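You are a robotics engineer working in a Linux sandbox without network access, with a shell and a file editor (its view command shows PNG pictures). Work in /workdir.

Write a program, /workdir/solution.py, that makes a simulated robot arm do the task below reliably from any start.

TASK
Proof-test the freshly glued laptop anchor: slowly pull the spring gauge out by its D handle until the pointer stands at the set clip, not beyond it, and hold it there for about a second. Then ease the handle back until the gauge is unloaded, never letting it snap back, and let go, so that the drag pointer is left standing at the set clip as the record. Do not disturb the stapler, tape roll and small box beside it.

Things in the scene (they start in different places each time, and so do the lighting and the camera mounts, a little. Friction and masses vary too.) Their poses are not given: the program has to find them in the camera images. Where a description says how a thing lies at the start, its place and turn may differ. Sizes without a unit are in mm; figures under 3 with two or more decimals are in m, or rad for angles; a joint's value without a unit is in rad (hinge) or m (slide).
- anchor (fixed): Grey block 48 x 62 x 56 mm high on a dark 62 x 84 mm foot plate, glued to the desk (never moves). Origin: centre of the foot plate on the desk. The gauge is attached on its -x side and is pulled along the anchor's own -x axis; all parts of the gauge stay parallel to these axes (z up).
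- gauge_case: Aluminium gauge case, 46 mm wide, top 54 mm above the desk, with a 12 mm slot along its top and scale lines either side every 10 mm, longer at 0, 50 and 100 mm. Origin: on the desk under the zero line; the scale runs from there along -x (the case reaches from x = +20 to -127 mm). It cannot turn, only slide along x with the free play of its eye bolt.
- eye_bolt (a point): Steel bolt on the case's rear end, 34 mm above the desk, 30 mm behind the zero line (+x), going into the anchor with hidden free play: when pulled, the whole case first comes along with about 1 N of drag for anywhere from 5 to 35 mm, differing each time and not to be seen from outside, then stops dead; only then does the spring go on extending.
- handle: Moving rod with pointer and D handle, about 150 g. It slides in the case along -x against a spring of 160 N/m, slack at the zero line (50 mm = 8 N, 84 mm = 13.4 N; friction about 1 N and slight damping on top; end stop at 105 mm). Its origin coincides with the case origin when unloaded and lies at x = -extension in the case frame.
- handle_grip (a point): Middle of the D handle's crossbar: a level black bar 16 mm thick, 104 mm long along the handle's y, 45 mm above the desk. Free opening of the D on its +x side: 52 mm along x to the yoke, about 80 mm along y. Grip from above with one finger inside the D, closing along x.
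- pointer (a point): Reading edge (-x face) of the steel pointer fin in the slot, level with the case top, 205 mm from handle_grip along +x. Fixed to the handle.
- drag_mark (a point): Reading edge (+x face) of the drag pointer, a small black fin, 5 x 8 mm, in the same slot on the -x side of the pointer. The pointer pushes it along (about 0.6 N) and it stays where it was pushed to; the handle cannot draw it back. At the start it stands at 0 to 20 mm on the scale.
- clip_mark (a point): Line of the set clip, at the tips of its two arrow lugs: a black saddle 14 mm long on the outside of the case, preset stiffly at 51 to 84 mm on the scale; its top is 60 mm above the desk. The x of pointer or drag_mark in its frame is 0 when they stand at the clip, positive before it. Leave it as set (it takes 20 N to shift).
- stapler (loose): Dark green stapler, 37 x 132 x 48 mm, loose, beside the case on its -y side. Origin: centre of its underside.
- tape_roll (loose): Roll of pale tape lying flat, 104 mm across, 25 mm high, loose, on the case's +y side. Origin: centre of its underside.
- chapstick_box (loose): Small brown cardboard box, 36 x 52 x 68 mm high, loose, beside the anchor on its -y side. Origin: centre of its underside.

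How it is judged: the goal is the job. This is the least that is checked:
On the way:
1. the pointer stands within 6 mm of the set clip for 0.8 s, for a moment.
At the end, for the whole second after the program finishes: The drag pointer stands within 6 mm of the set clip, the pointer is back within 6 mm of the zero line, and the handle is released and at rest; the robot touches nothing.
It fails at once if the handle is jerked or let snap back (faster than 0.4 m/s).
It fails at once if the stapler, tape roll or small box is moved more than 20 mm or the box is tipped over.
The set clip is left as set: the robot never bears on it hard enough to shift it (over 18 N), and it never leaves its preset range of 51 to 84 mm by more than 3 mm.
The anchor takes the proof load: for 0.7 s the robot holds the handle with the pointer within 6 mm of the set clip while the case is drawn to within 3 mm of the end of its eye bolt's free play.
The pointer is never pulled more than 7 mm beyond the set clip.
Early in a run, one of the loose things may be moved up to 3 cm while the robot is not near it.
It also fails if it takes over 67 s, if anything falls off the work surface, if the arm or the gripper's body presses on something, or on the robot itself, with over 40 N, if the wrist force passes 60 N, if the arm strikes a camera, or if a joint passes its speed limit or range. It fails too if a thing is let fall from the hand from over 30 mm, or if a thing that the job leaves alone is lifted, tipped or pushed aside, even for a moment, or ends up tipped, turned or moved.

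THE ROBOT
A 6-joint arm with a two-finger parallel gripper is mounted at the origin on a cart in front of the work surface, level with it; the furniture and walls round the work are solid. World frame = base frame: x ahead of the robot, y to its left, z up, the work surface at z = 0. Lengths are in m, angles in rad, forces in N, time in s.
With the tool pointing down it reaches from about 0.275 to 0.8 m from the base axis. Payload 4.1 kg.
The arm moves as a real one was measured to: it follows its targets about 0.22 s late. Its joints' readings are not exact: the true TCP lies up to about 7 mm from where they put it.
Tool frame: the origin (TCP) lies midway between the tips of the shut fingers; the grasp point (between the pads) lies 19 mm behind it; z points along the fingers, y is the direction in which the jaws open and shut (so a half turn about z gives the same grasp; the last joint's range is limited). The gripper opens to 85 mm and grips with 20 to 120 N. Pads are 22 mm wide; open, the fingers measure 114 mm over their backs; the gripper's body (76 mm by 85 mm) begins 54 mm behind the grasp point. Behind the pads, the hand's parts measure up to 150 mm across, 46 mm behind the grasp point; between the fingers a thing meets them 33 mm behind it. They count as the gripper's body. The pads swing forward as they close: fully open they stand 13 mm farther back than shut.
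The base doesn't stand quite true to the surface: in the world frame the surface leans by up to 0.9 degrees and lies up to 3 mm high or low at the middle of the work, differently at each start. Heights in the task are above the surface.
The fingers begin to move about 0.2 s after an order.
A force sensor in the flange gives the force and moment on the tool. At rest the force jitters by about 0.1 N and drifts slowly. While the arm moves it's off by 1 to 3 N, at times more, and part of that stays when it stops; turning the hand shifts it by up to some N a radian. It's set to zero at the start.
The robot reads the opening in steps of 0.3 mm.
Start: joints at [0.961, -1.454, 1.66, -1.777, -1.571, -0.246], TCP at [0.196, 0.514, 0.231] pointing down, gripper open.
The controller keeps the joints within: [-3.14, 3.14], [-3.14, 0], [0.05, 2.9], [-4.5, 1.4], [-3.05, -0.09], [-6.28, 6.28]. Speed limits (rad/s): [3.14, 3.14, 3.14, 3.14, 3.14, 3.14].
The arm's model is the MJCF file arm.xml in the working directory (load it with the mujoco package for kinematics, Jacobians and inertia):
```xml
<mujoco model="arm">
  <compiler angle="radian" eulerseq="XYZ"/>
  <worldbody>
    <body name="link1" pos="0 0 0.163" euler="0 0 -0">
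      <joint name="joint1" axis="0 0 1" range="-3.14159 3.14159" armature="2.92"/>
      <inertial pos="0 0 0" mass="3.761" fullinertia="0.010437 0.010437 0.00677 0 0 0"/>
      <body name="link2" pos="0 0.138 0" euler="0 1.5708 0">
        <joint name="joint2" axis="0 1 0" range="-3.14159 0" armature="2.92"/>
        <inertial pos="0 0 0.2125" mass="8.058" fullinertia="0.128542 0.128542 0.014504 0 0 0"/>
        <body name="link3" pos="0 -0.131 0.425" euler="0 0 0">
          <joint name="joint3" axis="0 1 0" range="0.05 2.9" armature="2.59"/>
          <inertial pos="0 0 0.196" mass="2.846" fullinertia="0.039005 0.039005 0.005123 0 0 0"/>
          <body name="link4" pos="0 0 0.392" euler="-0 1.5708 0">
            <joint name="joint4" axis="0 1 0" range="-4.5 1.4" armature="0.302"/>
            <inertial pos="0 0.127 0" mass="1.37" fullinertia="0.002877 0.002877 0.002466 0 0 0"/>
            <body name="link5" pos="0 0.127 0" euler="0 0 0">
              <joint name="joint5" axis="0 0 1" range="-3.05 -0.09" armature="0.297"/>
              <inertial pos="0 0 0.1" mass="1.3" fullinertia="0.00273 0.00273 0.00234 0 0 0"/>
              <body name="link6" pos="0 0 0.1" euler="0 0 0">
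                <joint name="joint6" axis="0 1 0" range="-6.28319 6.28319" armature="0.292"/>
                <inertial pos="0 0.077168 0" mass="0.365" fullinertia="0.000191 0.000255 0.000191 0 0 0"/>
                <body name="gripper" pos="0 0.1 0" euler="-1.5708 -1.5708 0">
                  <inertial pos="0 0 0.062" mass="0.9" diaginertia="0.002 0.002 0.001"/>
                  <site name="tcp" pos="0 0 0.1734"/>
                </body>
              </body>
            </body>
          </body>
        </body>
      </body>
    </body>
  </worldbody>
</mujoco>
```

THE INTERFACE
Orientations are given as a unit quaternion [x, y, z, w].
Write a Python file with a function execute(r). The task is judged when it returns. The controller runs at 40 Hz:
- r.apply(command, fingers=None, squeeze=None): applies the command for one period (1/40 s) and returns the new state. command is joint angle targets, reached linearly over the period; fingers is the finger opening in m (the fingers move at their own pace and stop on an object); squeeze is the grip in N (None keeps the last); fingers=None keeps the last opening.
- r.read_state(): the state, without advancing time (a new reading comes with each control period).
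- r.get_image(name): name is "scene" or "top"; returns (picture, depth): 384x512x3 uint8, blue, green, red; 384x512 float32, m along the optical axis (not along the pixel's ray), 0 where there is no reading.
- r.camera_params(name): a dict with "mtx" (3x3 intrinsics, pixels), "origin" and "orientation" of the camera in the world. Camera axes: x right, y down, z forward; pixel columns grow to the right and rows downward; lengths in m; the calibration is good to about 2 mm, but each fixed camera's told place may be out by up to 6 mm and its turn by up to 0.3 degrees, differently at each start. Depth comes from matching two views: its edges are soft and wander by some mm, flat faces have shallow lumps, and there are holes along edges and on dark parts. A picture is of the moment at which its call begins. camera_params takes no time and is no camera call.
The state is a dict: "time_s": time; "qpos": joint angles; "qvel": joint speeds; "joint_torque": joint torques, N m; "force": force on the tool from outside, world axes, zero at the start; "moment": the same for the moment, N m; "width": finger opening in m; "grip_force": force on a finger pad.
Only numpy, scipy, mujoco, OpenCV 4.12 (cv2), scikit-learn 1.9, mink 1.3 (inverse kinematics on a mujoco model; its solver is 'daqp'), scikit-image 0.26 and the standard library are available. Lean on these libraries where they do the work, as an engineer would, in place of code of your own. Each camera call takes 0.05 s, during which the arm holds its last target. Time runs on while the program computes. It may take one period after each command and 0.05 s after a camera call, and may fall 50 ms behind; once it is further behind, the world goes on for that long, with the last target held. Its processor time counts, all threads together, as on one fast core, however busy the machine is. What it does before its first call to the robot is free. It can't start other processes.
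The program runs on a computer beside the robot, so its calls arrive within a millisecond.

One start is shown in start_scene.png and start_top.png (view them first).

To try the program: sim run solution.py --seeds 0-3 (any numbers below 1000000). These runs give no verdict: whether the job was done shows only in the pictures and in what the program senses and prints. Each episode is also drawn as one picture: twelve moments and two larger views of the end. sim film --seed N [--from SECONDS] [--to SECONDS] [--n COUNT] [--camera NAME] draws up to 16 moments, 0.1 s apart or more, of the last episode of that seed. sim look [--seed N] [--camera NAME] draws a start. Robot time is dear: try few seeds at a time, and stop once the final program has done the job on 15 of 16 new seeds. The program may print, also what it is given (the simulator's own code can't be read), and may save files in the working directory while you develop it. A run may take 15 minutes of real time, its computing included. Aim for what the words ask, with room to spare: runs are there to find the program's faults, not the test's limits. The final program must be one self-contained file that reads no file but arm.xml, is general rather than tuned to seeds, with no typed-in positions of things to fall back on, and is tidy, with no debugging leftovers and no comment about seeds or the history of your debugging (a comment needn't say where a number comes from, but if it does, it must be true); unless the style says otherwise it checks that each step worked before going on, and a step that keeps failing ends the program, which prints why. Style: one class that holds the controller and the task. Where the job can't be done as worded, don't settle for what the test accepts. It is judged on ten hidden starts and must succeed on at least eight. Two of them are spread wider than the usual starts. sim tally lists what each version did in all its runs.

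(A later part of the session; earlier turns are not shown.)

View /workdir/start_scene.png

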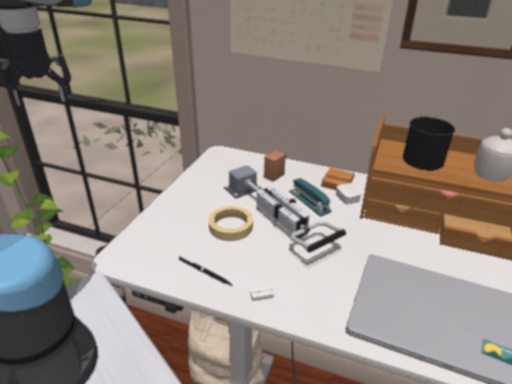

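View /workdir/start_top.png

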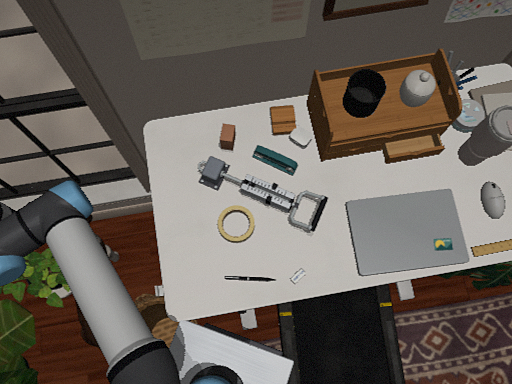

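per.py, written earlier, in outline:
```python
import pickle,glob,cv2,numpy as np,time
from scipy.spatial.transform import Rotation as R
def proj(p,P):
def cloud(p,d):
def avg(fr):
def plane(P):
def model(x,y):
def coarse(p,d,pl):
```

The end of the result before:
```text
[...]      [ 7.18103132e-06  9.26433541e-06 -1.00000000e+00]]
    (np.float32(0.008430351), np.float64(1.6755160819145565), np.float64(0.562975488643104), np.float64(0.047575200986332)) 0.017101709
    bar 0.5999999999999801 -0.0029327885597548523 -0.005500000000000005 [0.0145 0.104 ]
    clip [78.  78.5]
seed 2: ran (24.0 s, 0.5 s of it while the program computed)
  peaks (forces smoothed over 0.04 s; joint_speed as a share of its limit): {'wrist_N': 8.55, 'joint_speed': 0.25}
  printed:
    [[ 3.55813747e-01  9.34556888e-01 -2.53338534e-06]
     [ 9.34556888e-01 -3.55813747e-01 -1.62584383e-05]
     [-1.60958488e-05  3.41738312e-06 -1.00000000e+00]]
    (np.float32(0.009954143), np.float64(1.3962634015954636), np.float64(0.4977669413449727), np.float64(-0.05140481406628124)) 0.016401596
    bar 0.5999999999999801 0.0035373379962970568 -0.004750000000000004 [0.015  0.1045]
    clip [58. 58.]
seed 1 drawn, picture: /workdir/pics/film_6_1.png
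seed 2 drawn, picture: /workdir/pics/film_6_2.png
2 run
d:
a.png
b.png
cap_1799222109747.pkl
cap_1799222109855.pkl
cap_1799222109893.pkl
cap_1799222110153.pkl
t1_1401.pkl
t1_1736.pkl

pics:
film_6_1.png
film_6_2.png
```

```bash
cd /workdir; cat > v3.py <<'E'
from per import *
for i,f in enumerate(sorted(glob.glob('d/t1_*'))):
    L=pickle.load(open(f,'rb'));rows=[]
    for tag,t,fr in L['im']:
        rows.append(np.hstack([rect(L['p'][n],avg(fr[n])[0],L['pl'],L['pose'],.054,(-.13,.3),.07,.0006) for n in ('top','scene')]))
    cv2.imwrite('d/%s.png'%'ab'[i],np.clip(np.vstack(rows),0,255).astype('u1'))
    a,x0,y0=L['pose'];M=np.array([[np.cos(a),np.sin(a),0],[-np.sin(a),np.cos(a),0],[0,0,1]])
    for p,s in L['st'][160::12]:print('%.1f'%s['time_s'],np.round(M@(p-[x0,y0,0])*1e3,1),np.round(M@s['force'],1),np.round(M@s['moment'],2),round(s['width']*1e3,1),round(s['grip_force'],1))
E
python v3.py
```

View /workdir/d/a.png

View /workdir/d/b.png

View /workdir/pics/film_6_2.png

```text
4.7 [ 0.   0.  97.1] [-1.   1.3  0.9] [-0.03  0.   -0.02] 56.0 0.0
5.0 [ 0.  0. 89.] [-1.7  2.  -0.2] [-0.03  0.01 -0.02] 56.0 0.0
5.5 [ 0.  0. 89.] [-1.3  1.8  0.5] [-0.04  0.01 -0.03] 56.0 0.0
5.8 [ 0.   0.  81.8] [-1.8  1.6  1.1] [-0.02  0.02 -0.03] 56.0 0.0
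6.1 [ 0.   0.  66.4] [-1.2  2.2  0.8] [-0.03  0.01 -0.03] 56.0 0.0
6.4 [ 0.   0.  48.7] [-0.6  1.8  0.2] [-0.04  0.   -0.02] 56.0 0.0
6.7 [ 0.   0.  34.3] [-1.7  2.1 -0.3] [-0.03  0.01 -0.02] 56.0 0.0
7.0 [ 0.  0. 29.] [-1.3  1.6  0.2] [-0.03  0.02 -0.01] 56.0 0.0
7.3 [ 0.  0. 29.] [-1.4  2.   0.6] [-0.03  0.02 -0.02] 56.0 0.0
7.8 [-0.6 -0.  29. ] [-1.2  2.1  0.2] [-0.04  0.01 -0.03] 53.7 0.0
8.1 [-2.4  0.  29. ] [-0.7  2.   0.7] [-0.04 -0.04 -0.04] 14.9 37.0
8.4 [-4.6  0.  29. ] [0.1 1.9 0.2] [-0.05 -0.26 -0.05] 14.9 37.0
8.7 [-5.9 -0.  29. ] [-0.3  1.4  0. ] [-0.05 -0.24 -0.04] 14.9 37.0
9.0 [-6.  0. 29.] [-0.3  1.4 -0.3] [-0.06 -0.24 -0.04] 14.9 37.0
9.3 [-6.  0. 29.] [-0.3  1.4  0. ] [-0.05 -0.25 -0.04] 14.9 37.0
9.8 [-6.9  0.  29. ] [-0.1  1.2 -0.2] [-0.06 -0.26 -0.05] 14.9 37.0
10.1 [-10.4   0.   29. ] [-0.4  1.6 -0. ] [-0.05 -0.27 -0.05] 14.9 37.0
10.4 [-15.9   0.   29. ] [-0.2  1.5 -0.3] [-0.07 -0.27 -0.05] 14.9 37.0
10.7 [-22.6   0.   29. ] [ 0.7  1.2 -0.8] [-0.07 -0.35 -0.05] 14.9 37.0
11.0 [-29.6   0.   29. ] [ 1.6  1.5 -0.8] [-0.08 -0.62 -0.05] 14.9 36.9
11.3 [-36.1   0.   29. ] [ 2.6  1.4 -0.8] [-0.11 -0.88 -0.08] 14.9 36.9
11.6 [-41.3  -0.   29. ] [ 3.2  1.5 -1.4] [-0.11 -1.11 -0.08] 14.9 36.9
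11.9 [-44.5  -0.   29. ] [ 4.1  0.8 -1.1] [-0.12 -1.28 -0.09] 14.9 36.9
12.2 [-45.  -0.  29.] [ 4.8  1.1 -1.7] [-0.13 -1.36 -0.09] 14.9 36.9
12.5 [-45.  -0.  29.] [ 4.3  1.  -1.4] [-0.13 -1.38 -0.09] 14.9 36.9
13.0 [-45.1   0.   29. ] [ 4.4  1.  -1.2] [-0.13 -1.39 -0.08] 14.9 36.9
13.3 [-46.4   0.   29. ] [ 4.8  1.2 -1.4] [-0.14 -1.41 -0.1 ] 14.9 36.9
13.6 [-48.7  -0.   29. ] [ 4.9  1.7 -1.4] [-0.14 -1.48 -0.09] 14.9 36.9
13.9 [-51.6  -0.   29. ] [ 5.2  0.9 -1.9] [-0.13 -1.58 -0.1 ] 14.9 36.9
14.2 [-54.8   0.   29. ] [ 5.8  0.6 -1.4] [-0.13 -1.7  -0.09] 14.9 36.9
14.5 [-57.9   0.   29. ] [ 6.4  1.4 -1.6] [-0.14 -1.82 -0.11] 14.9 36.9
14.8 [-60.6   0.   29. ] [ 7.   1.2 -1.8] [-0.15 -1.94 -0.11] 14.9 36.9
15.1 [-62.4   0.   29. ] [ 7.3  1.6 -1.5] [-0.15 -2.02 -0.12] 14.9 36.9
15.4 [-63.   0.  29.] [ 7.7  1.5 -1.6] [-0.15 -2.09 -0.12] 14.9 36.9
15.7 [-63.   0.  29.] [ 7.8  1.2 -1.4] [-0.16 -2.09 -0.12] 14.9 36.9
16.2 [-63.   0.  29.] [ 7.6  1.4 -1.5] [-0.16 -2.09 -0.13] 14.9 36.9
16.5 [-61.6   0.   29. ] [ 6.4  1.4 -1.5] [-0.15 -1.86 -0.11] 14.9 36.9
16.8 [-58.2   0.   29. ] [ 5.6  1.4 -1.6] [-0.15 -1.78 -0.11] 14.9 36.9
17.1 [-53.3   0.   29. ] [ 5.3  1.3 -2. ] [-0.15 -1.63 -0.1 ] 14.9 36.9
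17.4 [-47.3  -0.   29. ] [ 4.6  1.5 -1.4] [-0.13 -1.42 -0.09] 14.9 36.9
17.7 [-41.   0.  29.] [ 2.9  1.5 -1.5] [-0.12 -1.18 -0.08] 14.9 36.9
18.0 [-34.6   0.   29. ] [ 2.   1.4 -1.2] [-0.11 -0.92 -0.08] 14.9 36.9
18.3 [-28.8   0.   29. ] [ 1.5  1.5 -0.4] [-0.1  -0.68 -0.07] 14.9 36.9
18.6 [-24.1   0.   29. ] [ 0.8  1.6 -1. ] [-0.09 -0.49 -0.06] 14.9 37.0
18.9 [-21.  -0.  29.] [-0.   1.2 -0.4] [-0.08 -0.32 -0.05] 14.9 37.0
19.2 [-20.  -0.  29.] [-0.5  1.8 -0.2] [-0.08 -0.24 -0.06] 14.9 37.0
19.5 [-20.  -0.  29.] [-0.5  1.4 -0.3] [-0.08 -0.2  -0.05] 14.9 37.0
20.0 [-20.  -0.  29.] [-0.5  1.7 -0.6] [-0.08 -0.21 -0.05] 14.9 37.0
20.3 [-20.  -0.  29.] [-1.2  1.9 -0.3] [-0.02  0.   -0.03] 31.9 0.0
20.6 [-20.  -0.  29.] [-1.4  1.8 -0.4] [-0.04  0.   -0.02] 49.9 0.0
20.9 [-20.  -0.  29.] [-1.4  1.7 -0.2] [-0.04  0.   -0.03] 49.9 0.0
21.2 [-20.   -0.   35.1] [-1.4  1.9 -0.1] [-0.03  0.   -0.03] 49.9 0.0
21.5 [-20.   -0.   57.2] [-1.6  2.1 -0.4] [-0.03  0.   -0.03] 49.9 0.0
21.8 [-20.   -0.   86.5] [-1.8  1.7 -0.1] [-0.03 -0.   -0.03] 49.9 0.0
22.1 [-20.   -0.  113.4] [-1.8  0.7  0.5] [-0.03  0.   -0.02] 49.9 0.0
22.4 [-20.   -0.  128.3] [-1.7  1.   0.1] [-0.03  0.01 -0.02] 49.9 0.0
4.7 [ 0.   0.  97.1] [-0.3  4.  -0.6] [ 0.    0.02 -0.01] 56.0 0.0
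5.0 [ 0.  0. 89.] [-0.5  4.8 -0.3] [ 0.01  0.03 -0.02] 56.0 0.0
5.5 [ 0.  0. 89.] [0.6 4.6 0.7] [-0.01  0.01 -0.  ] 56.0 0.0
5.8 [ 0.   0.  81.8] [0.5 4.8 0.6] [ 0.    0.02 -0.02] 56.0 0.0
6.1 [ 0.   0.  66.4] [-0.1  4.2  0.9] [ 0.01  0.02 -0.02] 56.0 0.0
6.4 [ 0.   0.  48.7] [ 0.3  5.  -0.3] [ 0.02  0.02 -0.02] 56.0 0.0
6.7 [ 0.   0.  34.3] [0.1 4.8 0.8] [ 0.01  0.01 -0.01] 56.0 0.0
7.0 [ 0.  0. 29.] [0.5 4.5 0.7] [ 0.    0.02 -0.02] 56.0 0.0
7.3 [ 0.  0. 29.] [-0.1  4.5  0.3] [ 0.    0.02 -0.02] 56.0 0.0
7.8 [-0.6  0.  29. ] [0.1 4.6 0.4] [-0.    0.01 -0.02] 53.7 0.0
8.1 [-2.4  0.  29. ] [0.7 4.3 0.9] [-0.07 -0.03 -0.11] 14.9 37.3
8.4 [-4.6  0.  29. ] [0.8 4.6 1.1] [-0.06 -0.1  -0.11] 14.9 37.3
8.7 [-5.9  0.  29. ] [1.5 4.6 0.6] [-0.07 -0.18 -0.1 ] 14.9 37.3
9.0 [-6.  0. 29.] [1.4 4.4 0.7] [-0.07 -0.21 -0.11] 14.9 37.3
9.3 [-6.  0. 29.] [1.6 4.2 0.6] [-0.07 -0.21 -0.11] 14.9 37.3
9.8 [-6.9  0.  29. ] [1.5 4.3 0.8] [-0.08 -0.21 -0.1 ] 14.9 37.3
10.1 [-10.4   0.   29. ] [1.6 4.2 0.2] [-0.07 -0.22 -0.11] 14.9 37.3
10.4 [-15.9  -0.   29. ] [1.3 4.2 0.3] [-0.06 -0.23 -0.11] 14.9 37.3
10.7 [-22.6   0.   29. ] [1.7 4.3 0.1] [-0.07 -0.24 -0.1 ] 14.9 37.2
11.0 [-29.6  -0.   29. ] [1.7 4.1 0.3] [-0.06 -0.22 -0.1 ] 14.9 37.2
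11.3 [-36.1  -0.   29. ] [ 1.3  4.2 -0.4] [-0.06 -0.22 -0.1 ] 14.9 37.2
11.6 [-41.3   0.   29. ] [ 1.7  4.2 -0.7] [-0.06 -0.32 -0.11] 14.9 37.2
11.9 [-44.5  -0.   29. ] [ 3.   4.5 -0.6] [-0.07 -0.65 -0.12] 14.9 37.2
12.2 [-45.  -0.  29.] [ 3.2  4.2 -0.7] [-0.07 -0.73 -0.13] 14.9 37.2
12.5 [-45.  -0.  29.] [ 3.3  4.1 -0.4] [-0.07 -0.74 -0.12] 14.9 37.2
13.0 [-45.3  -0.   29. ] [ 3.4  4.2 -0.4] [-0.09 -0.75 -0.11] 14.9 37.2
13.3 [-47.9   0.   29. ] [ 4.1  4.  -0.5] [-0.09 -0.8  -0.11] 14.9 37.2
13.6 [-52.8  -0.   29. ] [ 4.3  4.  -0.3] [-0.09 -0.95 -0.12] 14.9 37.2
13.9 [-59.   0.  29.] [ 5.6  3.7 -1.3] [-0.09 -1.16 -0.13] 14.9 37.2
14.2 [-65.8   0.   29. ] [ 6.2  3.8 -0.3] [-0.1  -1.41 -0.13] 14.9 37.2
14.5 [-72.5  -0.   29. ] [ 7.9  4.4 -1.6] [-0.09 -1.67 -0.14] 14.9 37.2
14.8 [-78.1  -0.   29. ] [ 8.4  3.9 -1.4] [-0.11 -1.91 -0.14] 14.9 37.1
15.1 [-82.   0.  29.] [ 8.9  4.1 -1.2] [-0.12 -2.11 -0.15] 14.9 37.1
15.4 [-83.2   0.   29. ] [ 8.9  4.  -1.5] [-0.12 -2.21 -0.16] 14.9 37.1
15.7 [-83.2   0.   29. ] [ 9.3  4.2 -1.8] [-0.11 -2.24 -0.16] 14.9 37.1
16.2 [-83.2   0.   29. ] [ 9.4  4.1 -1.6] [-0.11 -2.24 -0.16] 14.9 37.1
16.5 [-81.2  -0.   29. ] [ 8.3  4.2 -1.6] [-0.11 -2.   -0.15] 14.9 37.1
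16.8 [-76.2   0.   29. ] [ 7.4  4.4 -1.2] [-0.11 -1.87 -0.15] 14.9 37.1
17.1 [-68.9   0.   29. ] [ 6.5  4.6 -1.3] [-0.1  -1.64 -0.15] 14.9 37.1
17.4 [-60.2  -0.   29. ] [ 4.9  3.9 -1.7] [-0.09 -1.34 -0.14] 14.9 37.2
17.7 [-50.8  -0.   29. ] [ 3.9  4.4 -0.9] [-0.08 -0.98 -0.13] 14.9 37.2
18.0 [-41.5  -0.   29. ] [ 2.7  4.  -0.6] [-0.07 -0.61 -0.12] 14.9 37.2
18.3 [-33.   0.  29.] [ 0.9  3.9 -0.2] [-0.06 -0.27 -0.11] 14.9 37.2
18.6 [-26.1  -0.   29. ] [-0.3  4.8  0.2] [-0.05  0.04 -0.11] 14.9 37.2
18.9 [-21.5  -0.   29. ] [-1.5  4.2  0.6] [-0.03  0.3  -0.1 ] 14.9 37.2
19.2 [-20.  -0.  29.] [-1.7  4.6  0.3] [-0.03  0.29 -0.1 ] 14.9 37.3
19.5 [-20.  -0.  29.] [-1.6  4.2  0.3] [-0.05  0.28 -0.1 ] 14.9 37.3
20.0 [-20.  -0.  29.] [-1.3  4.1  0.3] [-0.04  0.29 -0.1 ] 14.9 37.3
20.3 [-20.  -0.  29.] [-0.3  4.4 -0. ] [ 0.02  0.02 -0.03] 31.9 0.0
20.6 [-20.  -0.  29.] [-0.6  4.5 -0.1] [ 0.02  0.02 -0.03] 49.9 0.0
20.9 [-20.  -0.  29.] [-0.7  4.4  0.1] [ 0.01  0.02 -0.03] 49.9 0.0
21.2 [-20.   -0.   35.1] [-0.4  4.4 -0.5] [ 0.02  0.02 -0.03] 49.9 0.0
21.5 [-20.   -0.   57.2] [ 0.   4.7 -0.3] [ 0.01  0.01 -0.02] 49.9 0.0
21.8 [-20.   -0.   86.5] [-0.1  4.2 -0. ] [ 0.01  0.02 -0.01] 49.9 0.0
22.1 [-20.   -0.  113.4] [-0.   3.3 -0.1] [ 0.01  0.02 -0.01] 49.9 0.0
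22.4 [-20.   -0.  128.3] [0.4 4.9 0.1] [ 0.01  0.01 -0.01] 49.9 0.0
```

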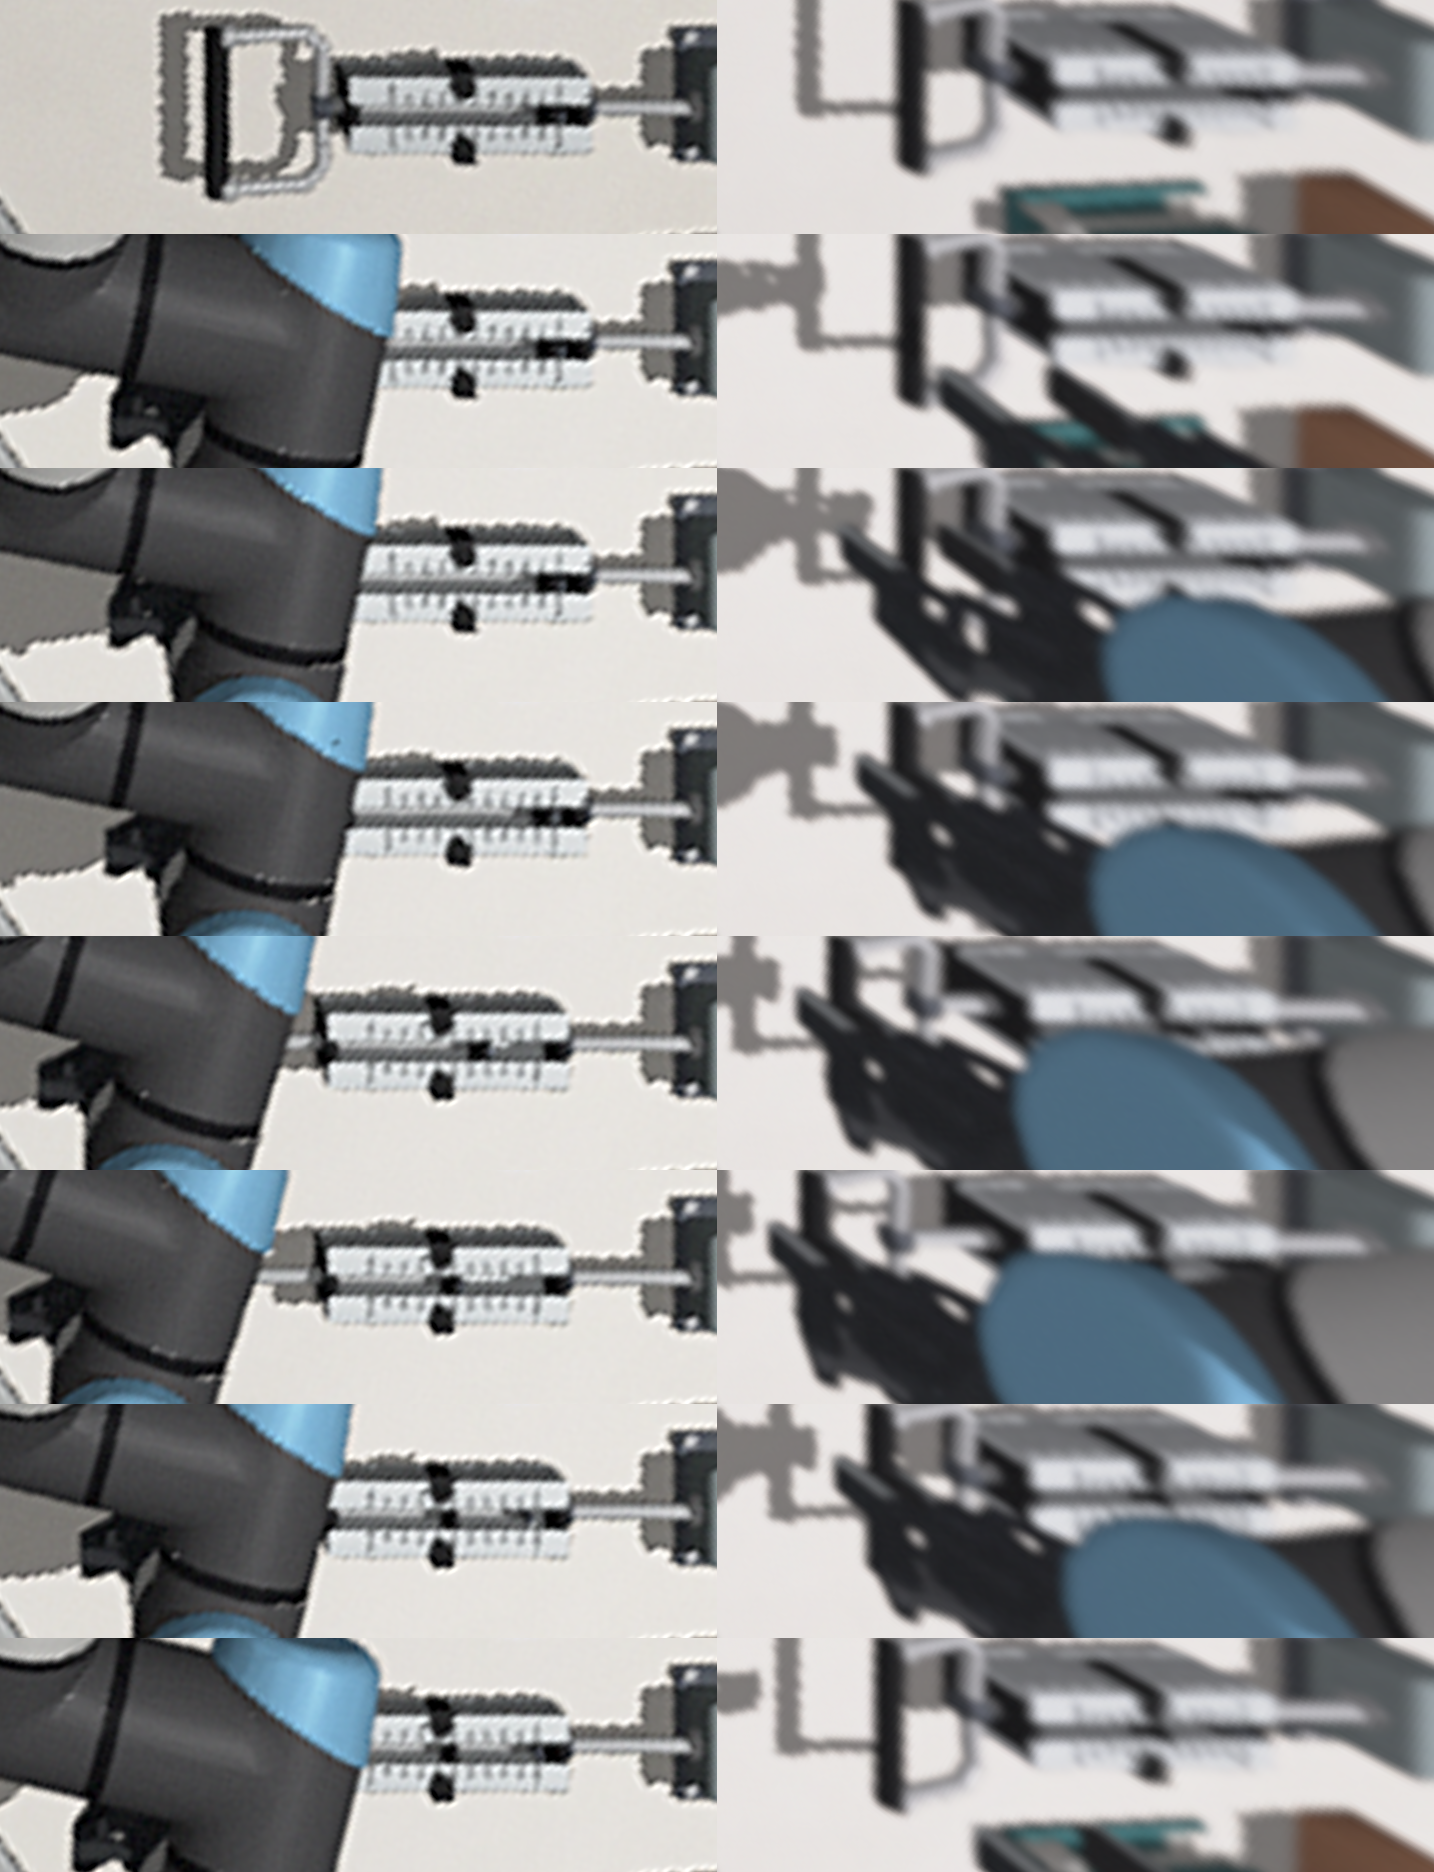

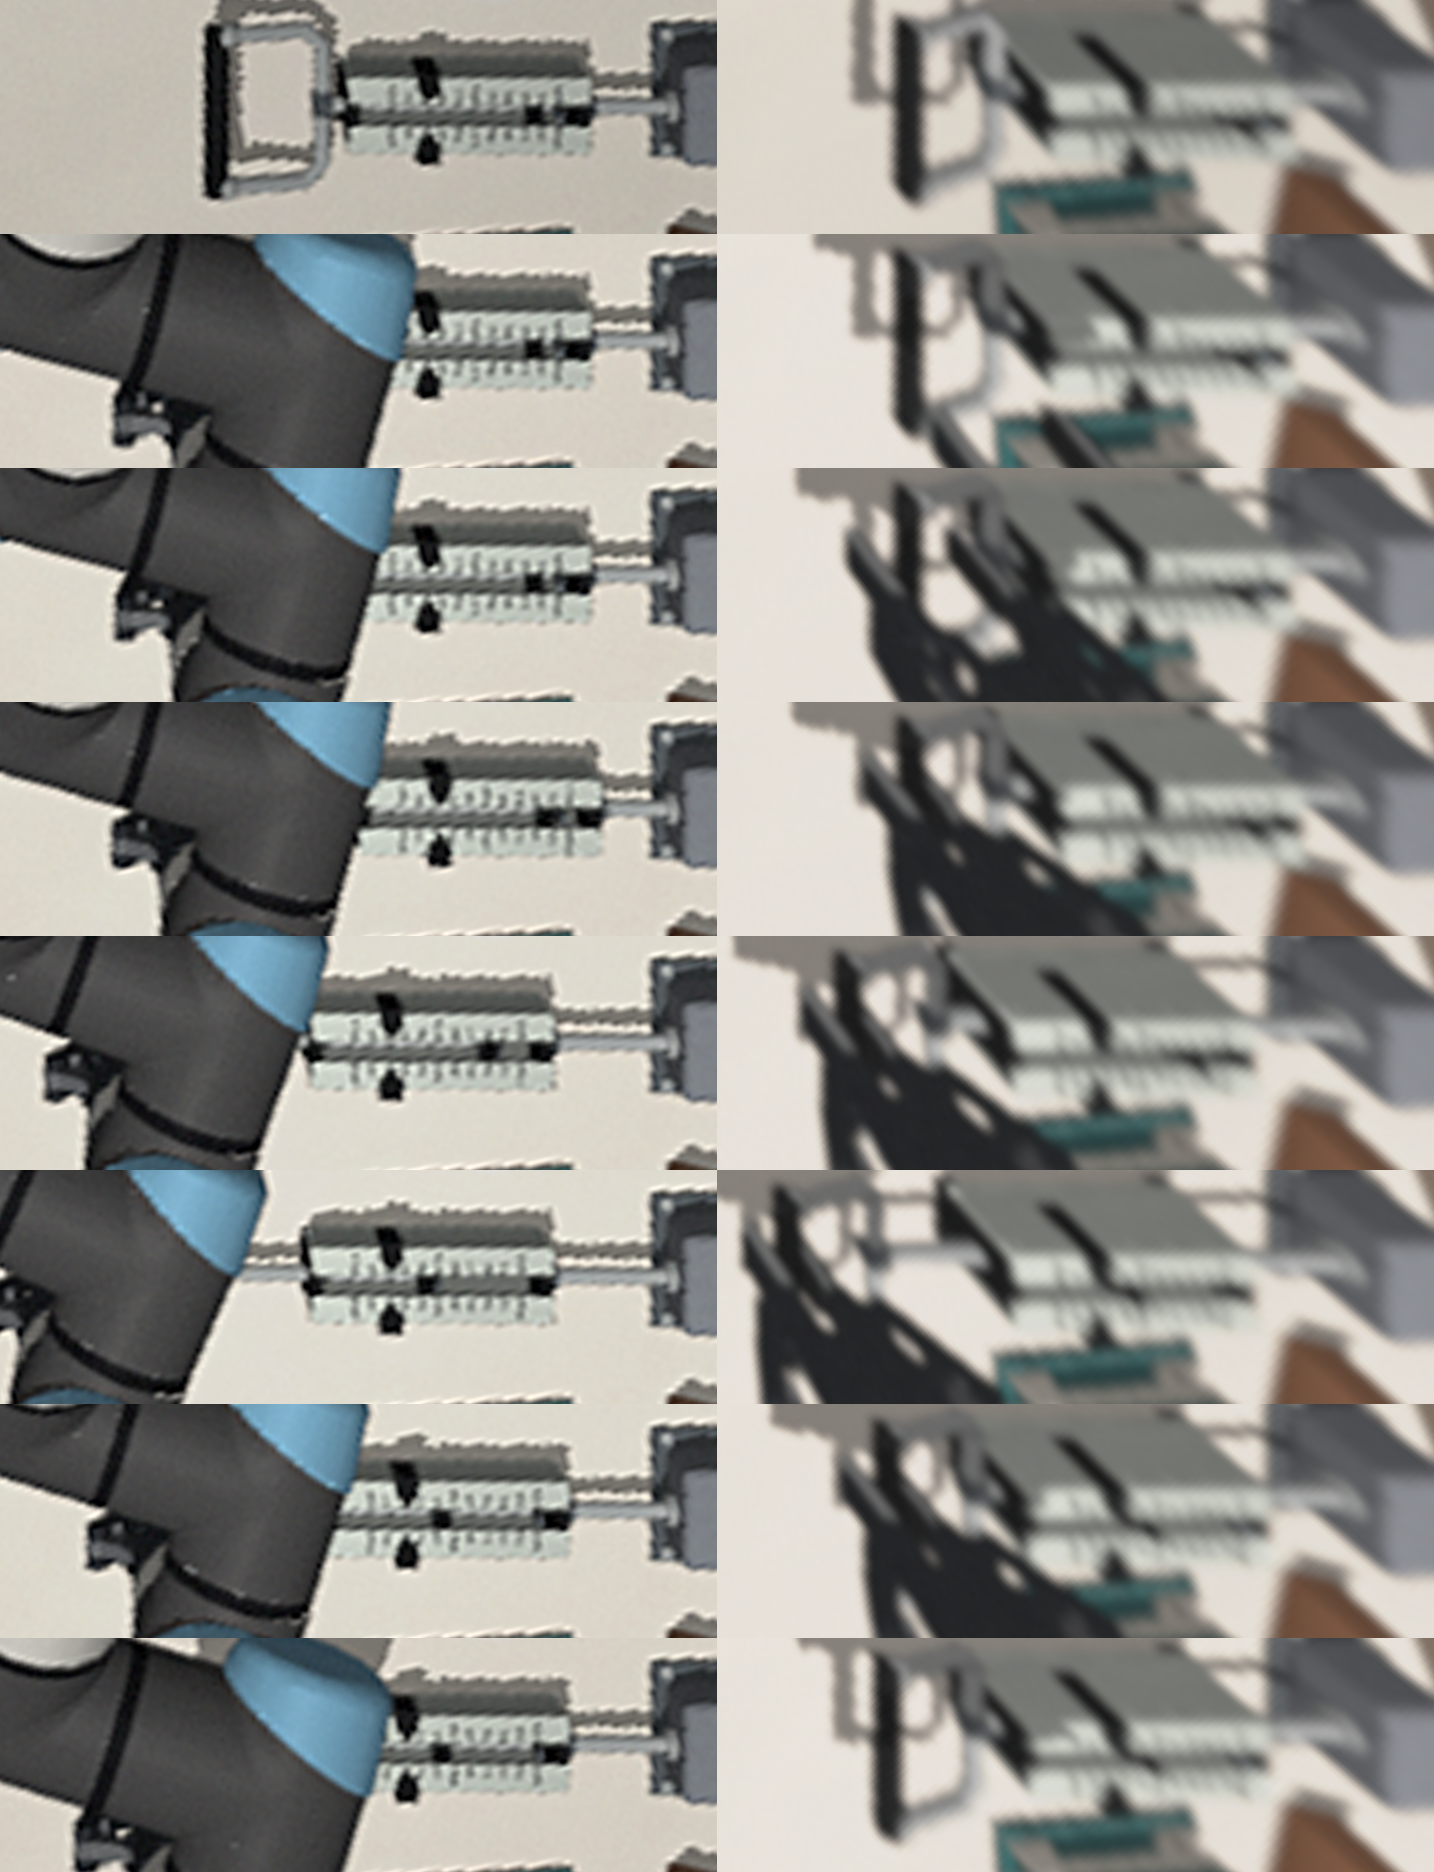

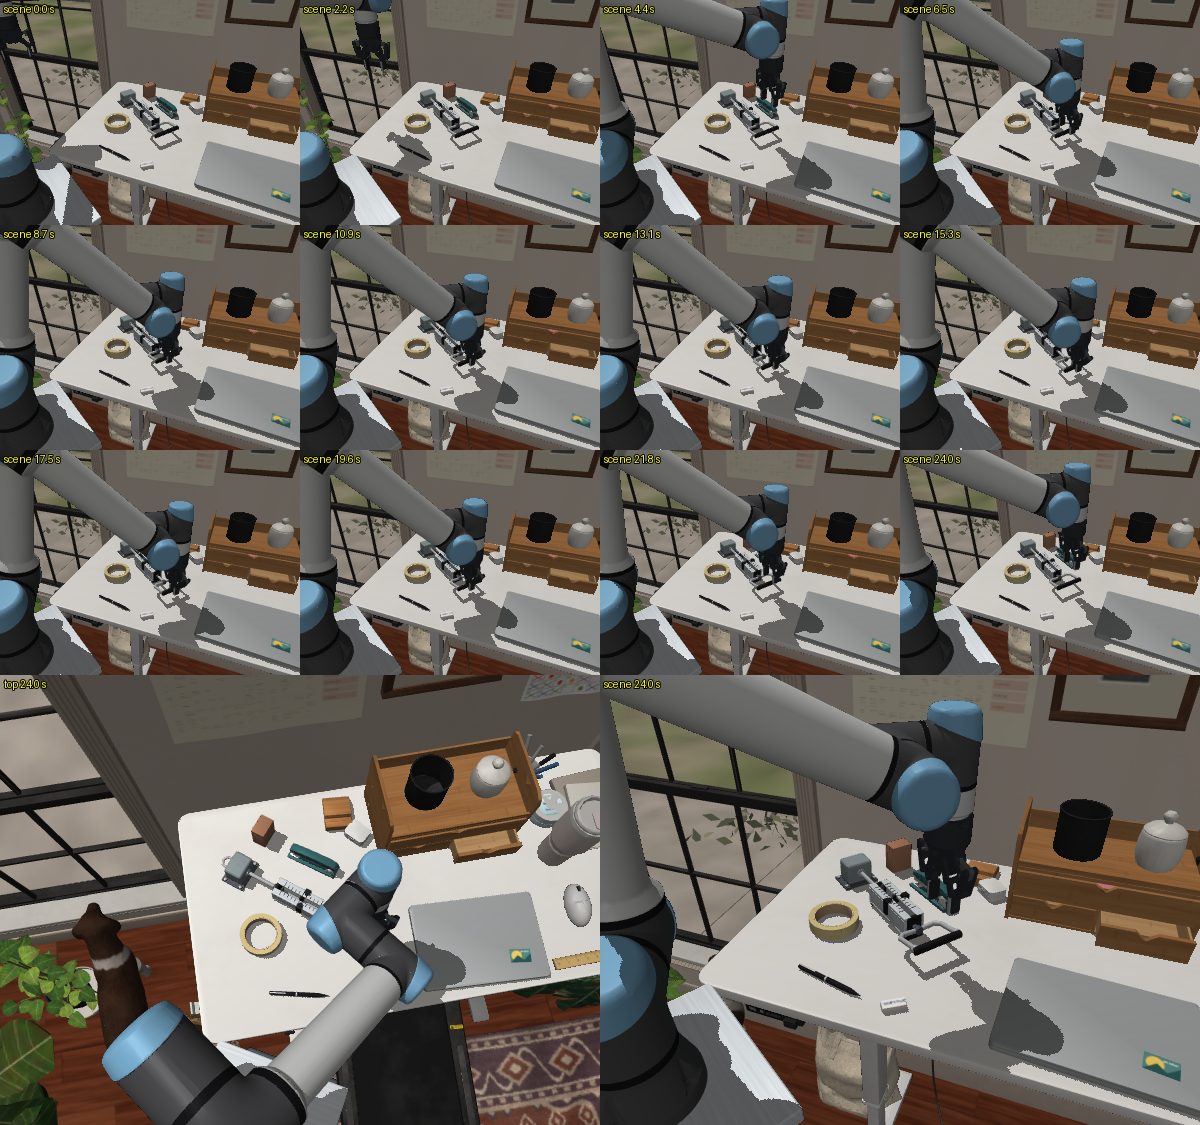

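```bash
cd /workdir; cat > v4.py <<'E'
from per import *
cols=[]
for i,f in enumerate(sorted(glob.glob('d/t1_*'))):
    L=pickle.load(open(f,'rb'));rows=[]
    for k in (0,3,4,5,6):
        tag,t,fr=L['im'][k];im=avg(fr['top'])[0]
        I=rect(L['p']['top'],im,L['pl'],L['pose'],.054,(.07,.24),.03,.0002);I=255*(np.clip(I,0,255)/255)**.6
        g=rect(L['p']['top'],im.mean(2),L['pl'],L['pose'],.054,(.07,.24),.003,.0002).mean(0)
        P=np.full((100,I.shape[1],3),255.);cv2.polylines(P,[np.c_[np.arange(len(g)),99-g*.6].astype('i4')],False,(0,0,0))
        for x in range(0,850,50):P[90:,x]=0
        rows+=[I,P]
    cols.append(np.vstack(rows))
cv2.imwrite('d/a.png',np.hstack(cols).astype('u1'))
E
python v4.py
```

View /workdir/d/a.png

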